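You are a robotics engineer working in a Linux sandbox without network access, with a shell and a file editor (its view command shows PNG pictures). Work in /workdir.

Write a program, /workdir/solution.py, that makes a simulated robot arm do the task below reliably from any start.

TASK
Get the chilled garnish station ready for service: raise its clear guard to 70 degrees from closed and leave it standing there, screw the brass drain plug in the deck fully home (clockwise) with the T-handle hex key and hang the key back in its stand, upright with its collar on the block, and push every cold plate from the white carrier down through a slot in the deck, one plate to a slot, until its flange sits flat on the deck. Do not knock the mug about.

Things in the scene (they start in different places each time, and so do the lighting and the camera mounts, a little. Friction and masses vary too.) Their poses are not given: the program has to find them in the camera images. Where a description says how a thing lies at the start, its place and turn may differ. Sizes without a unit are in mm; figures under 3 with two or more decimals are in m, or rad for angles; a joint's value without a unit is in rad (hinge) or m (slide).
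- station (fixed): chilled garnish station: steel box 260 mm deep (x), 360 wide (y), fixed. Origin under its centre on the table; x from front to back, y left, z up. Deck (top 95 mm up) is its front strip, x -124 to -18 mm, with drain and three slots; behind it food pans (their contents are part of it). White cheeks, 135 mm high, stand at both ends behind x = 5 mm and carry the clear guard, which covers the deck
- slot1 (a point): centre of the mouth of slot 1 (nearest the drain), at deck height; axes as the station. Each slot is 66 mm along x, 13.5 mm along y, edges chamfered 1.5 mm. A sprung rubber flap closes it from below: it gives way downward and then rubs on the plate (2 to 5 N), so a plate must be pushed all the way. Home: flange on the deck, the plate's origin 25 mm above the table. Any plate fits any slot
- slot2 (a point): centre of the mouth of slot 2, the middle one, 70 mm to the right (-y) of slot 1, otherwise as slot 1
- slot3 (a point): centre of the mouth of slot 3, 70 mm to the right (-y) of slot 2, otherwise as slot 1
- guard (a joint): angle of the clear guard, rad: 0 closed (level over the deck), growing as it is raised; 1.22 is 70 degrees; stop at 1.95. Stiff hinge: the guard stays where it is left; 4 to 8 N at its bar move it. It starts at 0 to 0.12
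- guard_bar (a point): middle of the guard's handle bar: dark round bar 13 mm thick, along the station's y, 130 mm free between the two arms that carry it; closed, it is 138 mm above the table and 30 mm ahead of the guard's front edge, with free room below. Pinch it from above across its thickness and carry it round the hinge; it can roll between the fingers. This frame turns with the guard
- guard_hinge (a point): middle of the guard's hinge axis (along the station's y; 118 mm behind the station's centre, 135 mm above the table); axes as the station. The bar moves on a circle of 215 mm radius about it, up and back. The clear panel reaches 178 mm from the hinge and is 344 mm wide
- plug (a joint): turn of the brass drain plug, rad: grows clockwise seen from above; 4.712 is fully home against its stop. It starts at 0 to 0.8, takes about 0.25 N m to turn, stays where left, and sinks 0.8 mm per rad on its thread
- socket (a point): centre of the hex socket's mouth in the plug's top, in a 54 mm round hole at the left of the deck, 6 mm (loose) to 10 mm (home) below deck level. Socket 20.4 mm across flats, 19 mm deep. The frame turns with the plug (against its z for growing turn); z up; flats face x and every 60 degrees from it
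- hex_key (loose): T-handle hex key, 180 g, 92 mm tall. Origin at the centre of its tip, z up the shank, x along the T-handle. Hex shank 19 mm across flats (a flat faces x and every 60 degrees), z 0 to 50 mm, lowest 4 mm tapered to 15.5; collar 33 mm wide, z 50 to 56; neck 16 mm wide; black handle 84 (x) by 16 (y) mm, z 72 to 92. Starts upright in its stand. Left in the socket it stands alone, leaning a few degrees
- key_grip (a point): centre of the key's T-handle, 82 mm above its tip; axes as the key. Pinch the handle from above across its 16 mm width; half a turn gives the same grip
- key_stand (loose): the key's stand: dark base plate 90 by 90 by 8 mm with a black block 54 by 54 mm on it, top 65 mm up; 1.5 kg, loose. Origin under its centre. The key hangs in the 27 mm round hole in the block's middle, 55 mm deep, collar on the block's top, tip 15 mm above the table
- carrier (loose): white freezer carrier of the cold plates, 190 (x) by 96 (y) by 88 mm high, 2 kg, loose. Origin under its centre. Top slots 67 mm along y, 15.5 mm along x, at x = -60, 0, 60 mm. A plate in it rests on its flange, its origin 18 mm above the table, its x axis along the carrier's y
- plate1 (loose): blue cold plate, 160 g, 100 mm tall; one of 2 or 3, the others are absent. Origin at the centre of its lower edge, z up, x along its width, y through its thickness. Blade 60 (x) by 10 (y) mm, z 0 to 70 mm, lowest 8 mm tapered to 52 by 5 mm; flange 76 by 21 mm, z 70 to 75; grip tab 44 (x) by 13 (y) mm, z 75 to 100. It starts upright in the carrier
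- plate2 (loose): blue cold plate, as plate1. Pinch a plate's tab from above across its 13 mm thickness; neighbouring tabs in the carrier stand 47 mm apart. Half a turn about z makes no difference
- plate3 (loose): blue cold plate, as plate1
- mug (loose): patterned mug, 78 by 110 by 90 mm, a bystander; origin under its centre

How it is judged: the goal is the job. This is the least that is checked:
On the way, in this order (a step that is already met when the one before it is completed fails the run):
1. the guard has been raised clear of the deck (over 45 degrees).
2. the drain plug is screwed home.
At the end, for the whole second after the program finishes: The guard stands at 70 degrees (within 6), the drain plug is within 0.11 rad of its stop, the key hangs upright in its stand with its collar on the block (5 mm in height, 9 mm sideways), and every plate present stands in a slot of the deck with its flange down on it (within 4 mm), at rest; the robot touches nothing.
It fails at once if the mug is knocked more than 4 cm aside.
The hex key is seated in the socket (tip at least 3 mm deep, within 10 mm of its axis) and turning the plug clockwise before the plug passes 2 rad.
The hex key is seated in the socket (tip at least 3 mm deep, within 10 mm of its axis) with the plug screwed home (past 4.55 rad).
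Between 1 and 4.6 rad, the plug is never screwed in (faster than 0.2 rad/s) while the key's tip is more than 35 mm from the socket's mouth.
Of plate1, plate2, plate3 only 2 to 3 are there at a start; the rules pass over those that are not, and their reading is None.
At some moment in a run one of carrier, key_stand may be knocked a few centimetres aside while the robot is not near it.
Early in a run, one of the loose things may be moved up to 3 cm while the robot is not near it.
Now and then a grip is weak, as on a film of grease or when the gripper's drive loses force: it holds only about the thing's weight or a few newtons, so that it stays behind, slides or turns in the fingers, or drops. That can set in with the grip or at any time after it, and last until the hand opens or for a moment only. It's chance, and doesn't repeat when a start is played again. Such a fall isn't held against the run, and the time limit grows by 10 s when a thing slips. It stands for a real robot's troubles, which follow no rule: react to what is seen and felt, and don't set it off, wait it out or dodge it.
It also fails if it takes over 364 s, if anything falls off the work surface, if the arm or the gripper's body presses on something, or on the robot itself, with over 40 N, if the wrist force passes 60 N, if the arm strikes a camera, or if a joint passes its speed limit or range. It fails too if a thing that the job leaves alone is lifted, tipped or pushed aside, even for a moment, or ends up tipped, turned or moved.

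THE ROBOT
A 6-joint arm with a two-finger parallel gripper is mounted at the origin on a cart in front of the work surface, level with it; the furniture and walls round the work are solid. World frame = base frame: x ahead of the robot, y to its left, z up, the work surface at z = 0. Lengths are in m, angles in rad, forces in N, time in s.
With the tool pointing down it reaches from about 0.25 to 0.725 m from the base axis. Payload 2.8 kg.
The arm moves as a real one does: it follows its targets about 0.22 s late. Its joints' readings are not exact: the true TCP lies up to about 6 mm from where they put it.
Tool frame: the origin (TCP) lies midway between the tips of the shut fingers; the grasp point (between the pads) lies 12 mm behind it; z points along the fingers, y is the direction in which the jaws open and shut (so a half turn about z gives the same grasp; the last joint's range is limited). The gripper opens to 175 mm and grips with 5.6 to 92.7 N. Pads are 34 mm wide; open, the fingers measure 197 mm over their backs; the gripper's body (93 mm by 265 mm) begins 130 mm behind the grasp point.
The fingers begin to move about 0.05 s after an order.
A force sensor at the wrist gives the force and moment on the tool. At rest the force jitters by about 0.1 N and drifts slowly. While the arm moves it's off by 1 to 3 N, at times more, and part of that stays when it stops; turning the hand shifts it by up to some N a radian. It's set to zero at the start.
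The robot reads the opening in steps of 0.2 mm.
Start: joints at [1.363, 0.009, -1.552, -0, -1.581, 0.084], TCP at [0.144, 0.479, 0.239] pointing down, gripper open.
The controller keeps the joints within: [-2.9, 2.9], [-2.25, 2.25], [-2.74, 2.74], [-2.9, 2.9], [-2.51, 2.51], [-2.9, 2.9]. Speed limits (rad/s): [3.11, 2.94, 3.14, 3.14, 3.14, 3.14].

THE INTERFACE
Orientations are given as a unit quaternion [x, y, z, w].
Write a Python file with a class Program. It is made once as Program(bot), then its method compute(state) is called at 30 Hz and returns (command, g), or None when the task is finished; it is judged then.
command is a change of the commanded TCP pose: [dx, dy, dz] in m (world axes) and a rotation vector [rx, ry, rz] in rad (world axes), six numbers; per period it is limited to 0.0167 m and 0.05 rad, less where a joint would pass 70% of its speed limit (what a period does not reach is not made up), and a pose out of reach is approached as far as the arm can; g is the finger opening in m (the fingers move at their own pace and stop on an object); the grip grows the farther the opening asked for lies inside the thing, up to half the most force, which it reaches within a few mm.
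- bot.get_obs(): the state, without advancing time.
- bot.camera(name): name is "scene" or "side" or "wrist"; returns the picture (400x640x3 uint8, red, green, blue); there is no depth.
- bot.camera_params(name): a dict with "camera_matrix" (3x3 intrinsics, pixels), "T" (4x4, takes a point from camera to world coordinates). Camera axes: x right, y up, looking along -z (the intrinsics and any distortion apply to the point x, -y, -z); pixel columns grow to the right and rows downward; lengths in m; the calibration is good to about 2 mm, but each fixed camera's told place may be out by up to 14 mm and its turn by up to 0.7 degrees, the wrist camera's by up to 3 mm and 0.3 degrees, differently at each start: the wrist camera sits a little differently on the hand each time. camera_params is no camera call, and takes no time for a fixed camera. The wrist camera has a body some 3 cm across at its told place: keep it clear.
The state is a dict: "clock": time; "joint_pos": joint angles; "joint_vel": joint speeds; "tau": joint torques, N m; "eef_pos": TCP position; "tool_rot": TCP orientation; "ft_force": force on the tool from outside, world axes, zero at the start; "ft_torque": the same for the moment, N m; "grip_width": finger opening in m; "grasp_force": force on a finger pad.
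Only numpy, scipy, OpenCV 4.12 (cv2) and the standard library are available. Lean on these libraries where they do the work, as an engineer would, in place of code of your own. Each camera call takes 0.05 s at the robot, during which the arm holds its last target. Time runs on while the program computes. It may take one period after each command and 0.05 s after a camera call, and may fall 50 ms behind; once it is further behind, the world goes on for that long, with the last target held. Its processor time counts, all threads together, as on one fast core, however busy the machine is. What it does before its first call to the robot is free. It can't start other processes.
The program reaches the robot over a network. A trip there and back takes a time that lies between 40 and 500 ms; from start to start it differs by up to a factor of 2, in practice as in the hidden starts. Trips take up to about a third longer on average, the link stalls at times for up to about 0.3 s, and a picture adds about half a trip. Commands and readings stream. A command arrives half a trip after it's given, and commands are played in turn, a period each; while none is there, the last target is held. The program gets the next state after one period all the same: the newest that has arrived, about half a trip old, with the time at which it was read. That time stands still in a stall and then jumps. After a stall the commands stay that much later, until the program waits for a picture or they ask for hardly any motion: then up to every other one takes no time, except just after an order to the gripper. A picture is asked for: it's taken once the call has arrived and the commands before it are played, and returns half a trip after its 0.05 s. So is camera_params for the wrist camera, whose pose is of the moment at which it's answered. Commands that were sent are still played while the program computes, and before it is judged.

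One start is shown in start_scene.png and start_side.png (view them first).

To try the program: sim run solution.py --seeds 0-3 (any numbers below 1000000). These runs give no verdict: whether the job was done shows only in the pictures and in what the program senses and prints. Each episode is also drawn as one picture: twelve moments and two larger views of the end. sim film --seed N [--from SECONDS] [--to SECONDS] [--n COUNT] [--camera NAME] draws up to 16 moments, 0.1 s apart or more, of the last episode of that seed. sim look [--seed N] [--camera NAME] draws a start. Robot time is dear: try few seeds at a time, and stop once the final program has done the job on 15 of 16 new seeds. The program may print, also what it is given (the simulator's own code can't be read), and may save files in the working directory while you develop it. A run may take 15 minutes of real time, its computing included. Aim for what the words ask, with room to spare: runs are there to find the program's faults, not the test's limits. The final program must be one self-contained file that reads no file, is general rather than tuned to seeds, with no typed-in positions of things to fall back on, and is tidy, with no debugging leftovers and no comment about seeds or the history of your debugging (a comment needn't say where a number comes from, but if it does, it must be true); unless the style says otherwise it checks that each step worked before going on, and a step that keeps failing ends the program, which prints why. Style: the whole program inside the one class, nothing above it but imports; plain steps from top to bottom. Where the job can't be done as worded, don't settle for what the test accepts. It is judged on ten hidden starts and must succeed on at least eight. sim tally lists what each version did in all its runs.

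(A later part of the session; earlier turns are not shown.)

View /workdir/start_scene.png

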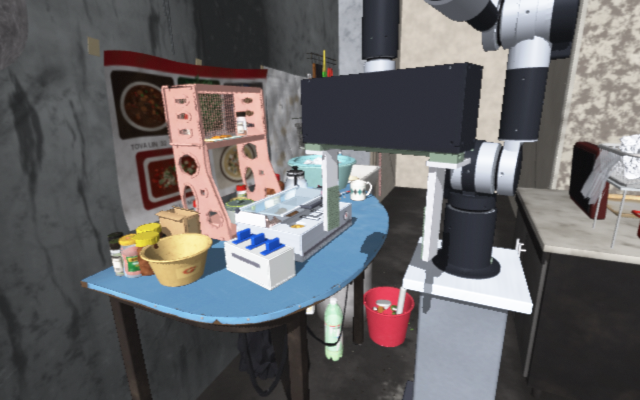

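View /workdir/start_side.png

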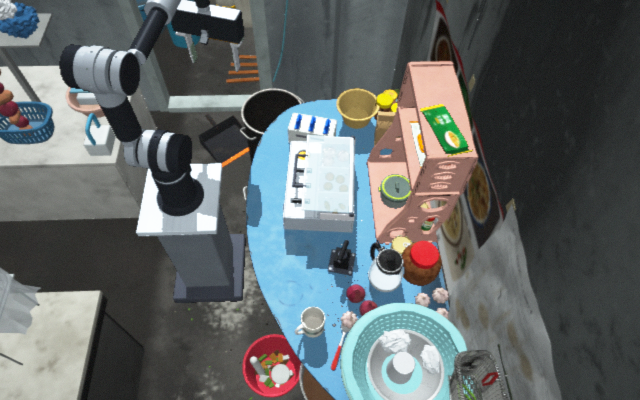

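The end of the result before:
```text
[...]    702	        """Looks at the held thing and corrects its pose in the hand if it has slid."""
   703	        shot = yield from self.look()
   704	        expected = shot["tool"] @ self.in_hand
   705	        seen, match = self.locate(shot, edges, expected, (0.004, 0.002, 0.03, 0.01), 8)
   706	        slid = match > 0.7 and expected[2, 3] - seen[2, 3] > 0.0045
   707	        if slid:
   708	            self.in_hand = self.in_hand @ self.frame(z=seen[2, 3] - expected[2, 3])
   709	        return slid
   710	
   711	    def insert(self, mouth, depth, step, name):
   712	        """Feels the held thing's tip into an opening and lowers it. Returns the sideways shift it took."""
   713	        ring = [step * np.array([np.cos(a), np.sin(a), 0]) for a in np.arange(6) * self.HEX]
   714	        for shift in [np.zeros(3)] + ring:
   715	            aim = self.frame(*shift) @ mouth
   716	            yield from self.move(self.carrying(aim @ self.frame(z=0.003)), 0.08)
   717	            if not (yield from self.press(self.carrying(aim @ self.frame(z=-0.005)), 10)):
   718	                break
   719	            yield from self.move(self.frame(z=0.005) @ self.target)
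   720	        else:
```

```bash
cd /workdir && cat -n solution.py | sed -n 1,400p
```

```bash
cd /workdir && cat -n solution.py | sed -n 400,760p
```

```bash
cd /workdir && cat -n solution.py | sed -n 760,1120p; cat ed.py; sim tally | tail -30
```

```text
     1	import itertools
     2	
     3	import cv2
     4	import numpy as np
     5	from scipy.optimize import least_squares
     6	from scipy.spatial.transform import Rotation
     7	
     8	
     9	class Program:
    10	    """Raises the guard, screws the drain plug home, hangs up the key and loads the cold plates.
    11	
    12	    Poses are 4x4 matrices in the frame of the arm's own readings. Steps that take time are
    13	    generators which yield one command per period. Things are found by matching their
    14	    outlines to the edges in the wrist camera's pictures.
    15	    """
    16	
    17	    PERIOD = 1 / 30
    18	
    19	    # The station, in its own frame.
    20	    DECK = 0.095
    21	    ROW_X = -0.072
    22	    SLOT_Y = (0.035, -0.035, -0.105)
    23	    SOCKET_Y = 0.112
    24	    GUARD_OPEN = np.radians(70)
    25	    GUARD_WIDE = np.radians(88)
    26	    PLUG_HOME = 4.712
    27	
    28	    HEX = np.pi / 3
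    29	    HEX_PLAY = np.radians(12)       # turn of the key from the socket's middle until the plug follows
    30	    KEY_DEPTH = 0.016
    31	    LYING_SLOPE = 0.089             # a fallen plate rests on its flange and its blade
    32	    CARRY = 0.245                   # TCP height at which the gripper's body clears the guard
    33	    MARGIN = 0.018                  # room kept between the hand and the guard
    34	    TIGHT = 0.010                   # the least room that is accepted
    35	    KEY_TILTS = (0.35, 0.45, 0.25, 0.55)    # leans of the hand, best first
    36	    PLATE_TILTS = (0.12, 0.25, 0.35, 0.45, 0.55, 0)
    37	    FIRM = 30                       # N on a pad; a sound grip gives about 46
    38	    JOINT_LIMITS = np.array([2.8, 2.15, 2.62, 2.8, 2.4, 2.84])                  # a little inside the controller's
    39	    TRIES = 5
    40	
    41	    class Failed(Exception):
    42	        """A step keeps failing."""
    43	
    44	    class Regrip(Exception):
    45	        """The thing in hand has to be let go, found and taken afresh."""
    46	
    47	    def __init__(self, bot):
    48	        cv2.setNumThreads(1)
    49	        self.bot = bot
    50	        self.make_outlines()
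    51	        self.state = None
    52	        self.stalled = 0            # periods since the last new reading
    53	        self.opening = 0.175
    54	        self.gap = 0.03             # the opening with which the last thing was approached
    55	        self.pinched = None         # thickness of what the fingers should be holding
    56	        self.in_hand = None         # pose of the held thing in the tool frame
    57	        self.steps = self.run()
    58	
    59	    def compute(self, state):
    60	        fresh = self.state is None or state["clock"] > self.state["clock"]
    61	        self.stalled = 0 if fresh else self.stalled + 1
    62	        self.state = state
    63	        try:
    64	            return next(self.steps, None)
    65	        except self.Failed as reason:
    66	            print("Stopped:", reason)
    67	            return None
    68	
    69	    # ------------------------------------------------------------------ the job
    70	
    71	    def run(self):
    72	        self.read_setup()
    73	        yield from self.find_station()
    74	        self.station = yield from self.measure_guard(-0.17, 0.24)
    75	        yield from self.set_guard(self.GUARD_OPEN)
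    76	        yield from self.calibrate()
    77	        yield from self.find_loose_things()
    78	        yield from self.use_key()
    79	        yield from self.load_plates()
    80	        yield from self.measure_guard()
    81	        yield from self.set_guard(self.GUARD_OPEN)
    82	        print("The station is ready.")
    83	
    84	    def read_setup(self):
    85	        """Reads the camera's place on the hand and times a trip over the network."""
    86	        self.target = self.tool()
    87	        clocks = []
    88	        for _ in range(3):
    89	            camera = self.bot.camera_params("wrist")
    90	            clocks.append(self.bot.get_obs()["clock"])
    91	        self.trip = float(np.clip((clocks[2] - clocks[0]) / 2, 0.15, 0.6))
    92	        self.lens = camera["camera_matrix"] @ np.diag([1.0, -1.0, -1.0])
    93	        self.mount = np.linalg.inv(self.target) @ camera["T"]
    94	
    95	    def find_station(self):
    96	        """Looks over the table ahead of the robot for the deck's slots and drain."""
    97	        for reach in (0.40, 0.50, 0.32):
    98	            view = self.frame(reach, 0, 0.36)
    99	            shot = yield from self.look(self.hand(view @ self.frame(y=-0.07, yaw=np.pi / 2)))
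   100	            area = self.frame(reach - self.ROW_X)
   101	            guess, score = self.search(shot, self.deck_edges, area, 0.16, np.arange(-0.5, 0.5, 0.02))
   102	            self.station, match = self.locate(shot, self.deck_edges, guess, (0.005, 0.005, 0.003, 0.03))
   103	            if match > 0.5:
   104	                return
   105	        raise self.Failed("the station is not to be seen")
   106	
   107	    # ------------------------------------------------------------------ guard
   108	
   109	    def set_guard(self, goal):
   110	        for _ in range(self.TRIES):
   111	            if abs(self.guard - goal) < np.radians(2.5):
   112	                return
   113	            try:
   114	                yield from self.swing_guard(goal)
   115	            except self.Regrip as reason:
   116	                print("Guard:", reason)
   117	            yield from self.release()
   118	            yield from self.move(self.target @ self.frame(z=-0.06))
   119	            yield from self.measure_guard()
   120	        raise self.Failed("the guard does not come to its angle")
   121	
   122	    def widen_guard(self):
   123	        """Makes room for the hand; the guard is brought back to 70 degrees at the end."""
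   124	        print("Opening the guard wider for now.")
   125	        yield from self.measure_guard()
   126	        yield from self.set_guard(self.GUARD_WIDE)
   127	
   128	    def measure_guard(self, x=-0.05, z=0.40):
   129	        """Sets the guard's angle from a view above the station. Returns the station's pose in that view."""
   130	        view = self.hand(self.station @ self.frame(x, -0.07, z, np.pi / 2))
   131	        if self.target[2, 3] < z - 0.08:        # rise in front of the guard
   132	            yield from self.rise(self.CARRY)
   133	            beside = (np.linalg.inv(self.station) @ self.target)[1, 3]
   134	            yield from self.move(self.hand(self.station @ self.frame(-0.1, beside, z - 0.02, 0.8)))
   135	        self.opening = 0.175
   136	        shot = yield from self.look(view)
   137	        station, _ = self.locate(shot, self.deck_edges, self.station, (0.005, 0.005, 0.003, 0.03), 6)
   138	        angles = np.arange(-0.02, 1.7, 0.005)
   139	        slopes = self.slopes(shot["grey"])
   140	        scores = [self.agreement(shot, slopes, self.bar_edges, self.guard_frame(station, a)) for a in angles]
   141	        rough = angles[np.argmax(scores)]
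   142	        (change,), match = self.fit(
   143	            [shot], self.bar_edges, lambda x: (self.guard_frame(station, rough + x[0]), self.mount), [0.05])
   144	        if match < 0.4:
   145	            raise self.Failed("the guard's bar is not to be seen")
   146	        self.guard = rough + change
   147	        return station
   148	
   149	    def guard_frame(self, station, angle):
   150	        return station @ self.frame(0.118, 0, 0.135, pitch=angle)
   151	
   152	    def bar_grip(self, angle, depth):
   153	        """Hand on the bar; it leans towards the robot as the guard rises, away from what stands behind."""
   154	        bar = (self.guard_frame(np.eye(4), angle) @ self.frame(-0.215, 0, 0.003))[:3, 3]
   155	        lean = 0.22 * angle + 0.7 * max(0, angle - self.GUARD_OPEN)
   156	        across = self.station @ self.frame(*bar, pitch=-lean) @ self.frame(yaw=np.pi / 2)
   157	        return self.hand(across) @ self.frame(z=depth)
   158	
   159	    def swing_guard(self, goal):
   160	        """Carries the bar round the hinge, giving way to forces that do not turn the guard."""
   161	        start, depth = self.guard, 0.024 if self.guard < 1 else 0.018
   162	        self.opening = self.gap = 0.031
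   163	        yield from self.move(self.bar_grip(start, -0.045))
   164	        yield from self.fingers_ready()
   165	        yield from self.move(self.bar_grip(start, depth), 0.08)
   166	        yield from self.settle()
   167	        rest = self.state["ft_force"].copy()
   168	        yield from self.pinch(0.013)
   169	        give = self.tool()[:3, 3] - self.target[:3, 3]
   170	        swing = goal - start
   171	        for share in self.ramp(1 + 5 * abs(swing)):
   172	            angle = start + share * swing
   173	            free = self.guard_frame(self.station, angle)[:3, :2]
   174	            force = (self.state["ft_force"] - rest) @ free
   175	            give += free @ (force - np.clip(force, -5, 5)) * 0.00025 * self.PERIOD
   176	            yield self.command(self.frame(*give) @ self.bar_grip(angle, depth))
   177	        yield from self.settle()
   178	
   179	    # ------------------------------------------------------------------ calibration
   180	
   181	    def calibrate(self):
   182	        """Finds the deck's height by touch, then the station and the camera's mount from three views."""
   183	        shots = []
   184	        yield from self.move(self.hand(self.station @ self.frame(-0.13, -0.03, 0.36, 1.5)))
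   185	        for yaw in (1.5, 0, -1.5):
   186	            view = self.station @ self.frame(-0.13, -0.02 * yaw, 0.17, yaw)
   187	            shots.append((yield from self.look(self.hand(view))))
   188	        self.opening = 0.0
   189	        spot = self.station @ self.frame(self.ROW_X - 0.02, 0.0, self.DECK)
   190	        yield from self.move(self.hand(spot @ self.frame(z=0.04)))
   191	        yield from self.fingers_ready()
   192	        yield from self.move(self.hand(spot @ self.frame(z=0.009)))
   193	        if not (yield from self.press(self.hand(spot @ self.frame(z=-0.009)), 4)):
   194	            raise self.Failed("the deck is not where it was seen")
   195	        self.station[2, 3] = self.tool()[2, 3] - self.DECK
   196	        yield from self.rise(0.17)
   197	
   198	        def place(x):
   199	            return (self.station @ self.frame(x[0], x[1], 0, x[2]), self.mount @ self.twist(x[3:]))
   200	
   201	        x, match = self.fit(shots, self.deck_edges, place, [0.01, 0.01, 0.03] + [0.003] * 3 + [0.004] * 3, 10)
   202	        self.station, self.mount = place(x)
   203	        if match < 0.6:
   204	            raise self.Failed("the views of the deck do not agree")
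   205	        self.socket_offset = np.zeros(3)
   206	        self.plug = 0.4             # the middle of its range at the start
   207	        self.plug_is_home = False
   208	        self.plug_unsure = not self.read_plug(shots, 0.75)
   209	
   210	    # ------------------------------------------------------------------ key and plug
   211	
   212	    def socket(self):
   213	        """The socket's mouth, with the station's axes."""
   214	        height = self.DECK - 0.006 - 0.0008 * self.plug
   215	        return self.frame(*self.socket_offset) @ self.station @ self.frame(self.ROW_X, self.SOCKET_Y, height)
   216	
   217	    def read_plug(self, shots, needed):
   218	        """Sets the plug's turn to the one nearest the expected that fits the hexagon, if that is seen well enough."""
   219	        expected = self.socket() @ self.frame(yaw=-self.plug)
   220	        seen, match = max((self.find(shot, self.socket_edges, expected, 0.003, 0.52) for shot in shots),
   221	                          key=lambda found: found[1])
   222	        if match >= needed:
   223	            self.plug -= self.yaw_of(np.linalg.inv(expected) @ seen)
   224	        return match >= needed
   225	
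   226	    def survey(self, spot):
   227	        """Looks down from high up on the table round a spot."""
   228	        yield from self.rise(self.CARRY)
   229	        yield from self.move(self.hand(self.frame(spot[0, 3] - 0.03, spot[1, 3], 0.36), 0.2))
   230	        self.opening = 0.175
   231	        yield from self.fingers_ready()
   232	        return (yield from self.look())
   233	
   234	    def find_loose_things(self):
   235	        """Finds the carrier's plates on one side of the station and the key's stand on the other."""
   236	        self.plates, self.stand = [], None
   237	        for side in (1, -1):
   238	            area = self.station @ self.frame(y=side * 0.33)
   239	            area[0, 3] = 0.52       # the middle of the arm's reach
   240	            shot = yield from self.survey(area)
   241	            plates = self.plates_in(shot, area)
   242	            if plates:
   243	                self.plates = plates
   244	                self.carrier = self.middle_of(plates)
   245	                if len(plates) < 3 and np.hypot(*(self.carrier - area)[:2, 3]) > 0.06:
   246	                    yield from self.find_plates()
   247	            else:
   248	                stand, match = self.stand_in(shot, area, 0.19)
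   249	                self.stand = stand if match > 0.35 else self.stand
   250	        if self.stand is None or not self.plates:
   251	            raise self.Failed("the key's stand or the plates are not to be seen")
   252	
   253	    def stand_in(self, shot, area, span):
   254	        guess, score = self.search(shot, self.base_edges, area, span, np.arange(-0.8, 0.8, 0.05))
   255	        stand, match = self.locate(shot, self.stand_edges, guess, (0.005, 0.005, 0, 0.05))
   256	        return stand, match
   257	
   258	    def use_key(self):
   259	        """Screws the plug home and hangs the key up, taking the key afresh whenever it slips."""
   260	        key = yield from self.key_in_stand()
   261	        for _ in range(self.TRIES):
   262	            if key is None:
   263	                raise self.Failed("the key is neither in its stand nor in the socket")
   264	            try:
   265	                yield from self.take_key(key)
   266	                if not self.plug_is_home:
   267	                    yield from self.screw_plug_home()
   268	                yield from self.hang_key()
   269	            except self.Regrip as reason:
   270	                print("Key:", reason)
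   271	            yield from self.release()
   272	            yield from self.move(self.frame(z=0.07) @ self.target, 0.12)
   273	            key = None
   274	            if np.hypot(*(self.target - self.socket())[:2, 3]) < 0.1:
   275	                key = yield from self.key_in_socket()
   276	            if key is None:
   277	                key = yield from self.key_in_stand()
   278	                if key is not None and self.plug_is_home:
   279	                    return
   280	        raise self.Failed("the key keeps slipping")
   281	
   282	    def look_down_on(self, thing):
   283	        """A picture from straight above a thing, with the hand between it and the robot."""
   284	        yield from self.rise(0.17)
   285	        self.opening = 0.085
   286	        views = (self.hand(self.upright(thing, 0.2 - thing[2, 3], yaw) @ self.frame(-0.075)) for yaw in (0, -0.5, 0.5))
   287	        yield from self.travel(max(views, key=self.room))
   288	        yield from self.fingers_ready()
   289	        return (yield from self.look())
   290	
   291	    def key_in_stand(self):
   292	        """The key's pose if it hangs in its stand."""
   293	        shot = yield from self.look_down_on(self.stand)
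   294	        stand, match = self.stand_in(shot, self.stand, 0.08)
   295	        if match < 0.4:
   296	            raise self.Failed("the key's stand is not to be seen")
   297	        if np.hypot(*(stand - self.stand)[:2, 3]) > 0.02:
   298	            shot = yield from self.look_down_on(stand)
   299	        self.stand = stand
   300	        key, match = self.find(shot, self.hung_key_edges, stand @ self.frame(z=0.015), 0.006, 1.58)
   301	        return key if match > 0.4 else None
   302	
   303	    def key_in_socket(self):
   304	        """The key's pose if it stands in the socket, where it leans."""
   305	        floor = self.socket() @ self.frame(z=-0.019)
   306	        shot = yield from self.look_down_on(floor)
   307	        key, match = self.find(shot, self.handle_edges, floor, 0.015, 1.58)
   308	        if match < 0.5:
   309	            return None
   310	        lean = np.cross([0, 0, 1], key[:3, 3] - floor[:3, 3]) / 0.082
   311	        return self.twist(np.r_[floor[:3, 3], lean]) @ self.frame(yaw=self.yaw_of(key))
   312	
   313	    def take_key(self, key):
   314	        seat = self.socket() @ self.frame(z=-self.KEY_DEPTH)
   315	        in_stand = self.gap_to_station(key) > 0
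   316	        if in_stand and not self.choose_grip(key, 0.063, self.KEY_TILTS, seat):
   317	            yield from self.turn_key_in_stand(key, seat)
   318	        key, grip = yield from self.plan_grip(key, 0.063, self.KEY_TILTS, seat)
   319	        yield from self.travel(self.frame(z=0.08) @ key @ grip)
   320	        if in_stand:
   321	            key, match = self.find((yield from self.look()), self.hung_key_edges, key, 0.01, 0.2)
   322	            if match < 0.4:
   323	                raise self.Regrip("it is no longer where it was seen")
   324	        yield from self.grasp(key, grip, 0.016)
   325	        yield from self.lift(0.15 if in_stand else 0.045)
   326	
   327	    def turn_key_in_stand(self, key, seat):
   328	        """Pinches the handle by its ends and turns it to where the usual grip has room, if that can be done."""
   329	        turns = [turn for turn in (0.5, -0.5, 1.0, -1.0, 1.5, -1.5)
   330	                 if self.choose_grip(key @ self.frame(yaw=turn), 0.063, self.KEY_TILTS, seat)]
   331	        for turn, tilt, side in itertools.product(turns, (0, 0.25, 0.45), (1, -1)):
   332	            grip = self.grip_at(0.066, tilt)
   333	            sweep = [key @ self.frame(yaw=side * np.pi / 2 + yaw) for yaw in np.linspace(0, turn, 6)]
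   334	            if all(self.gap_to_station(pose, 0.02, 0.06) > 0.002 and self.room_above(pose @ grip) > self.TIGHT
   335	                   for pose in sweep):
   336	                yield from self.travel(self.frame(z=0.08) @ sweep[0] @ grip)
   337	                yield from self.grasp(sweep[0], grip, 0.084)
   338	                for pose in sweep:
   339	                    yield from self.move(self.carrying(pose @ self.frame(z=0.003)))
   340	                raise self.Regrip("turned in its stand to make room for the hand")
   341	
   342	    def stroke_limits(self):
   343	        """The turns of the held key over the socket between which the hand has room."""
   344	        def clear(yaw):
   345	            poses = (self.socket() @ self.frame(z=z, yaw=yaw) for z in (-self.KEY_DEPTH, 0.025))
   346	            return all(self.room(self.carrying(pose)) >= self.MARGIN for pose in poses)
   347	
   348	        low = high = 0.0
   349	        while low > -0.9 and clear(low - 0.03):
   350	            low -= 0.03
   351	        while high < 0.8 and clear(high + 0.03):
   352	            high += 0.03
   353	        return low + 0.12, high     # some room is kept for feeling the stop
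   354	
   355	    def screw_plug_home(self):
   356	        """The hand cannot turn far beside the guard, so the key is set in afresh for each stroke."""
   357	        low, high = self.stroke_limits()
   358	        if high - low < self.HEX + self.HEX_PLAY:
   359	            raise self.Failed("there is no room to turn the key")
   360	        if self.plug_unsure:
   361	            yield from self.look_at_plug()
   362	        for _ in range(8):
   363	            start = high - (high + self.plug) % self.HEX
   364	            mouth = self.socket() @ self.frame(yaw=start)
   365	            yield from self.travel(self.carrying(mouth @ self.frame(z=0.025)))
   366	            slid = yield from self.check_hold(self.held_key_edges)
   367	            self.socket_offset += yield from self.insert(mouth, self.KEY_DEPTH, 0.0025, "the socket")
   368	            if slid:
   369	                yield from self.feel_depth()
   370	            if (yield from self.stroke(start, low)):
   371	                yield from self.look_at_plug()
   372	                if -0.04 < self.plug - self.PLUG_HOME < 0.075:
   373	                    self.plug_is_home = True
   374	                    return
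   375	                if self.plug > self.PLUG_HOME:      # it met no stop, so it is one flat short
   376	                    self.plug -= self.HEX
   377	        raise self.Failed("the plug does not come home")
   378	
   379	    def feel_depth(self):
   380	        """After the key has slid in the fingers, finds its place in them from the socket's floor."""
   381	        seat = self.tool() @ self.in_hand
   382	        yield from self.press(self.frame(z=-0.015) @ self.target, 4)
   383	        self.in_hand = self.in_hand @ self.frame(z=self.socket()[2, 3] - 0.019 - (self.tool() @ self.in_hand)[2, 3])
   384	        if np.linalg.inv(self.in_hand)[2, 3] > 0.079:
   385	            raise self.Regrip("it has slid to the fingertips")
   386	        yield from self.move(self.carrying(seat))
   387	
   388	    def look_at_plug(self):
   389	        """Holds the key aside to read the plug's turn; a shadow may call for more than one view."""
   390	        shots = []
   391	        for x, y, needed in ((0, -0.065, 0.75), (-0.03, 0.055, 0.75), (-0.04, -0.13, 0.5)):
   392	            yield from self.travel(self.carrying(self.socket() @ self.frame(x, y, 0.035)))
   393	            shots.append((yield from self.look()))
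   394	            if self.read_plug(shots, needed):
   395	                self.plug_unsure = False
   396	                return
   397	        raise self.Failed("the socket is not to be seen")
   398	
   399	    def stroke(self, start, low):
   400	        """Turns the seated key clockwise and lifts it out. Tells whether it was turned up to the stop.
```

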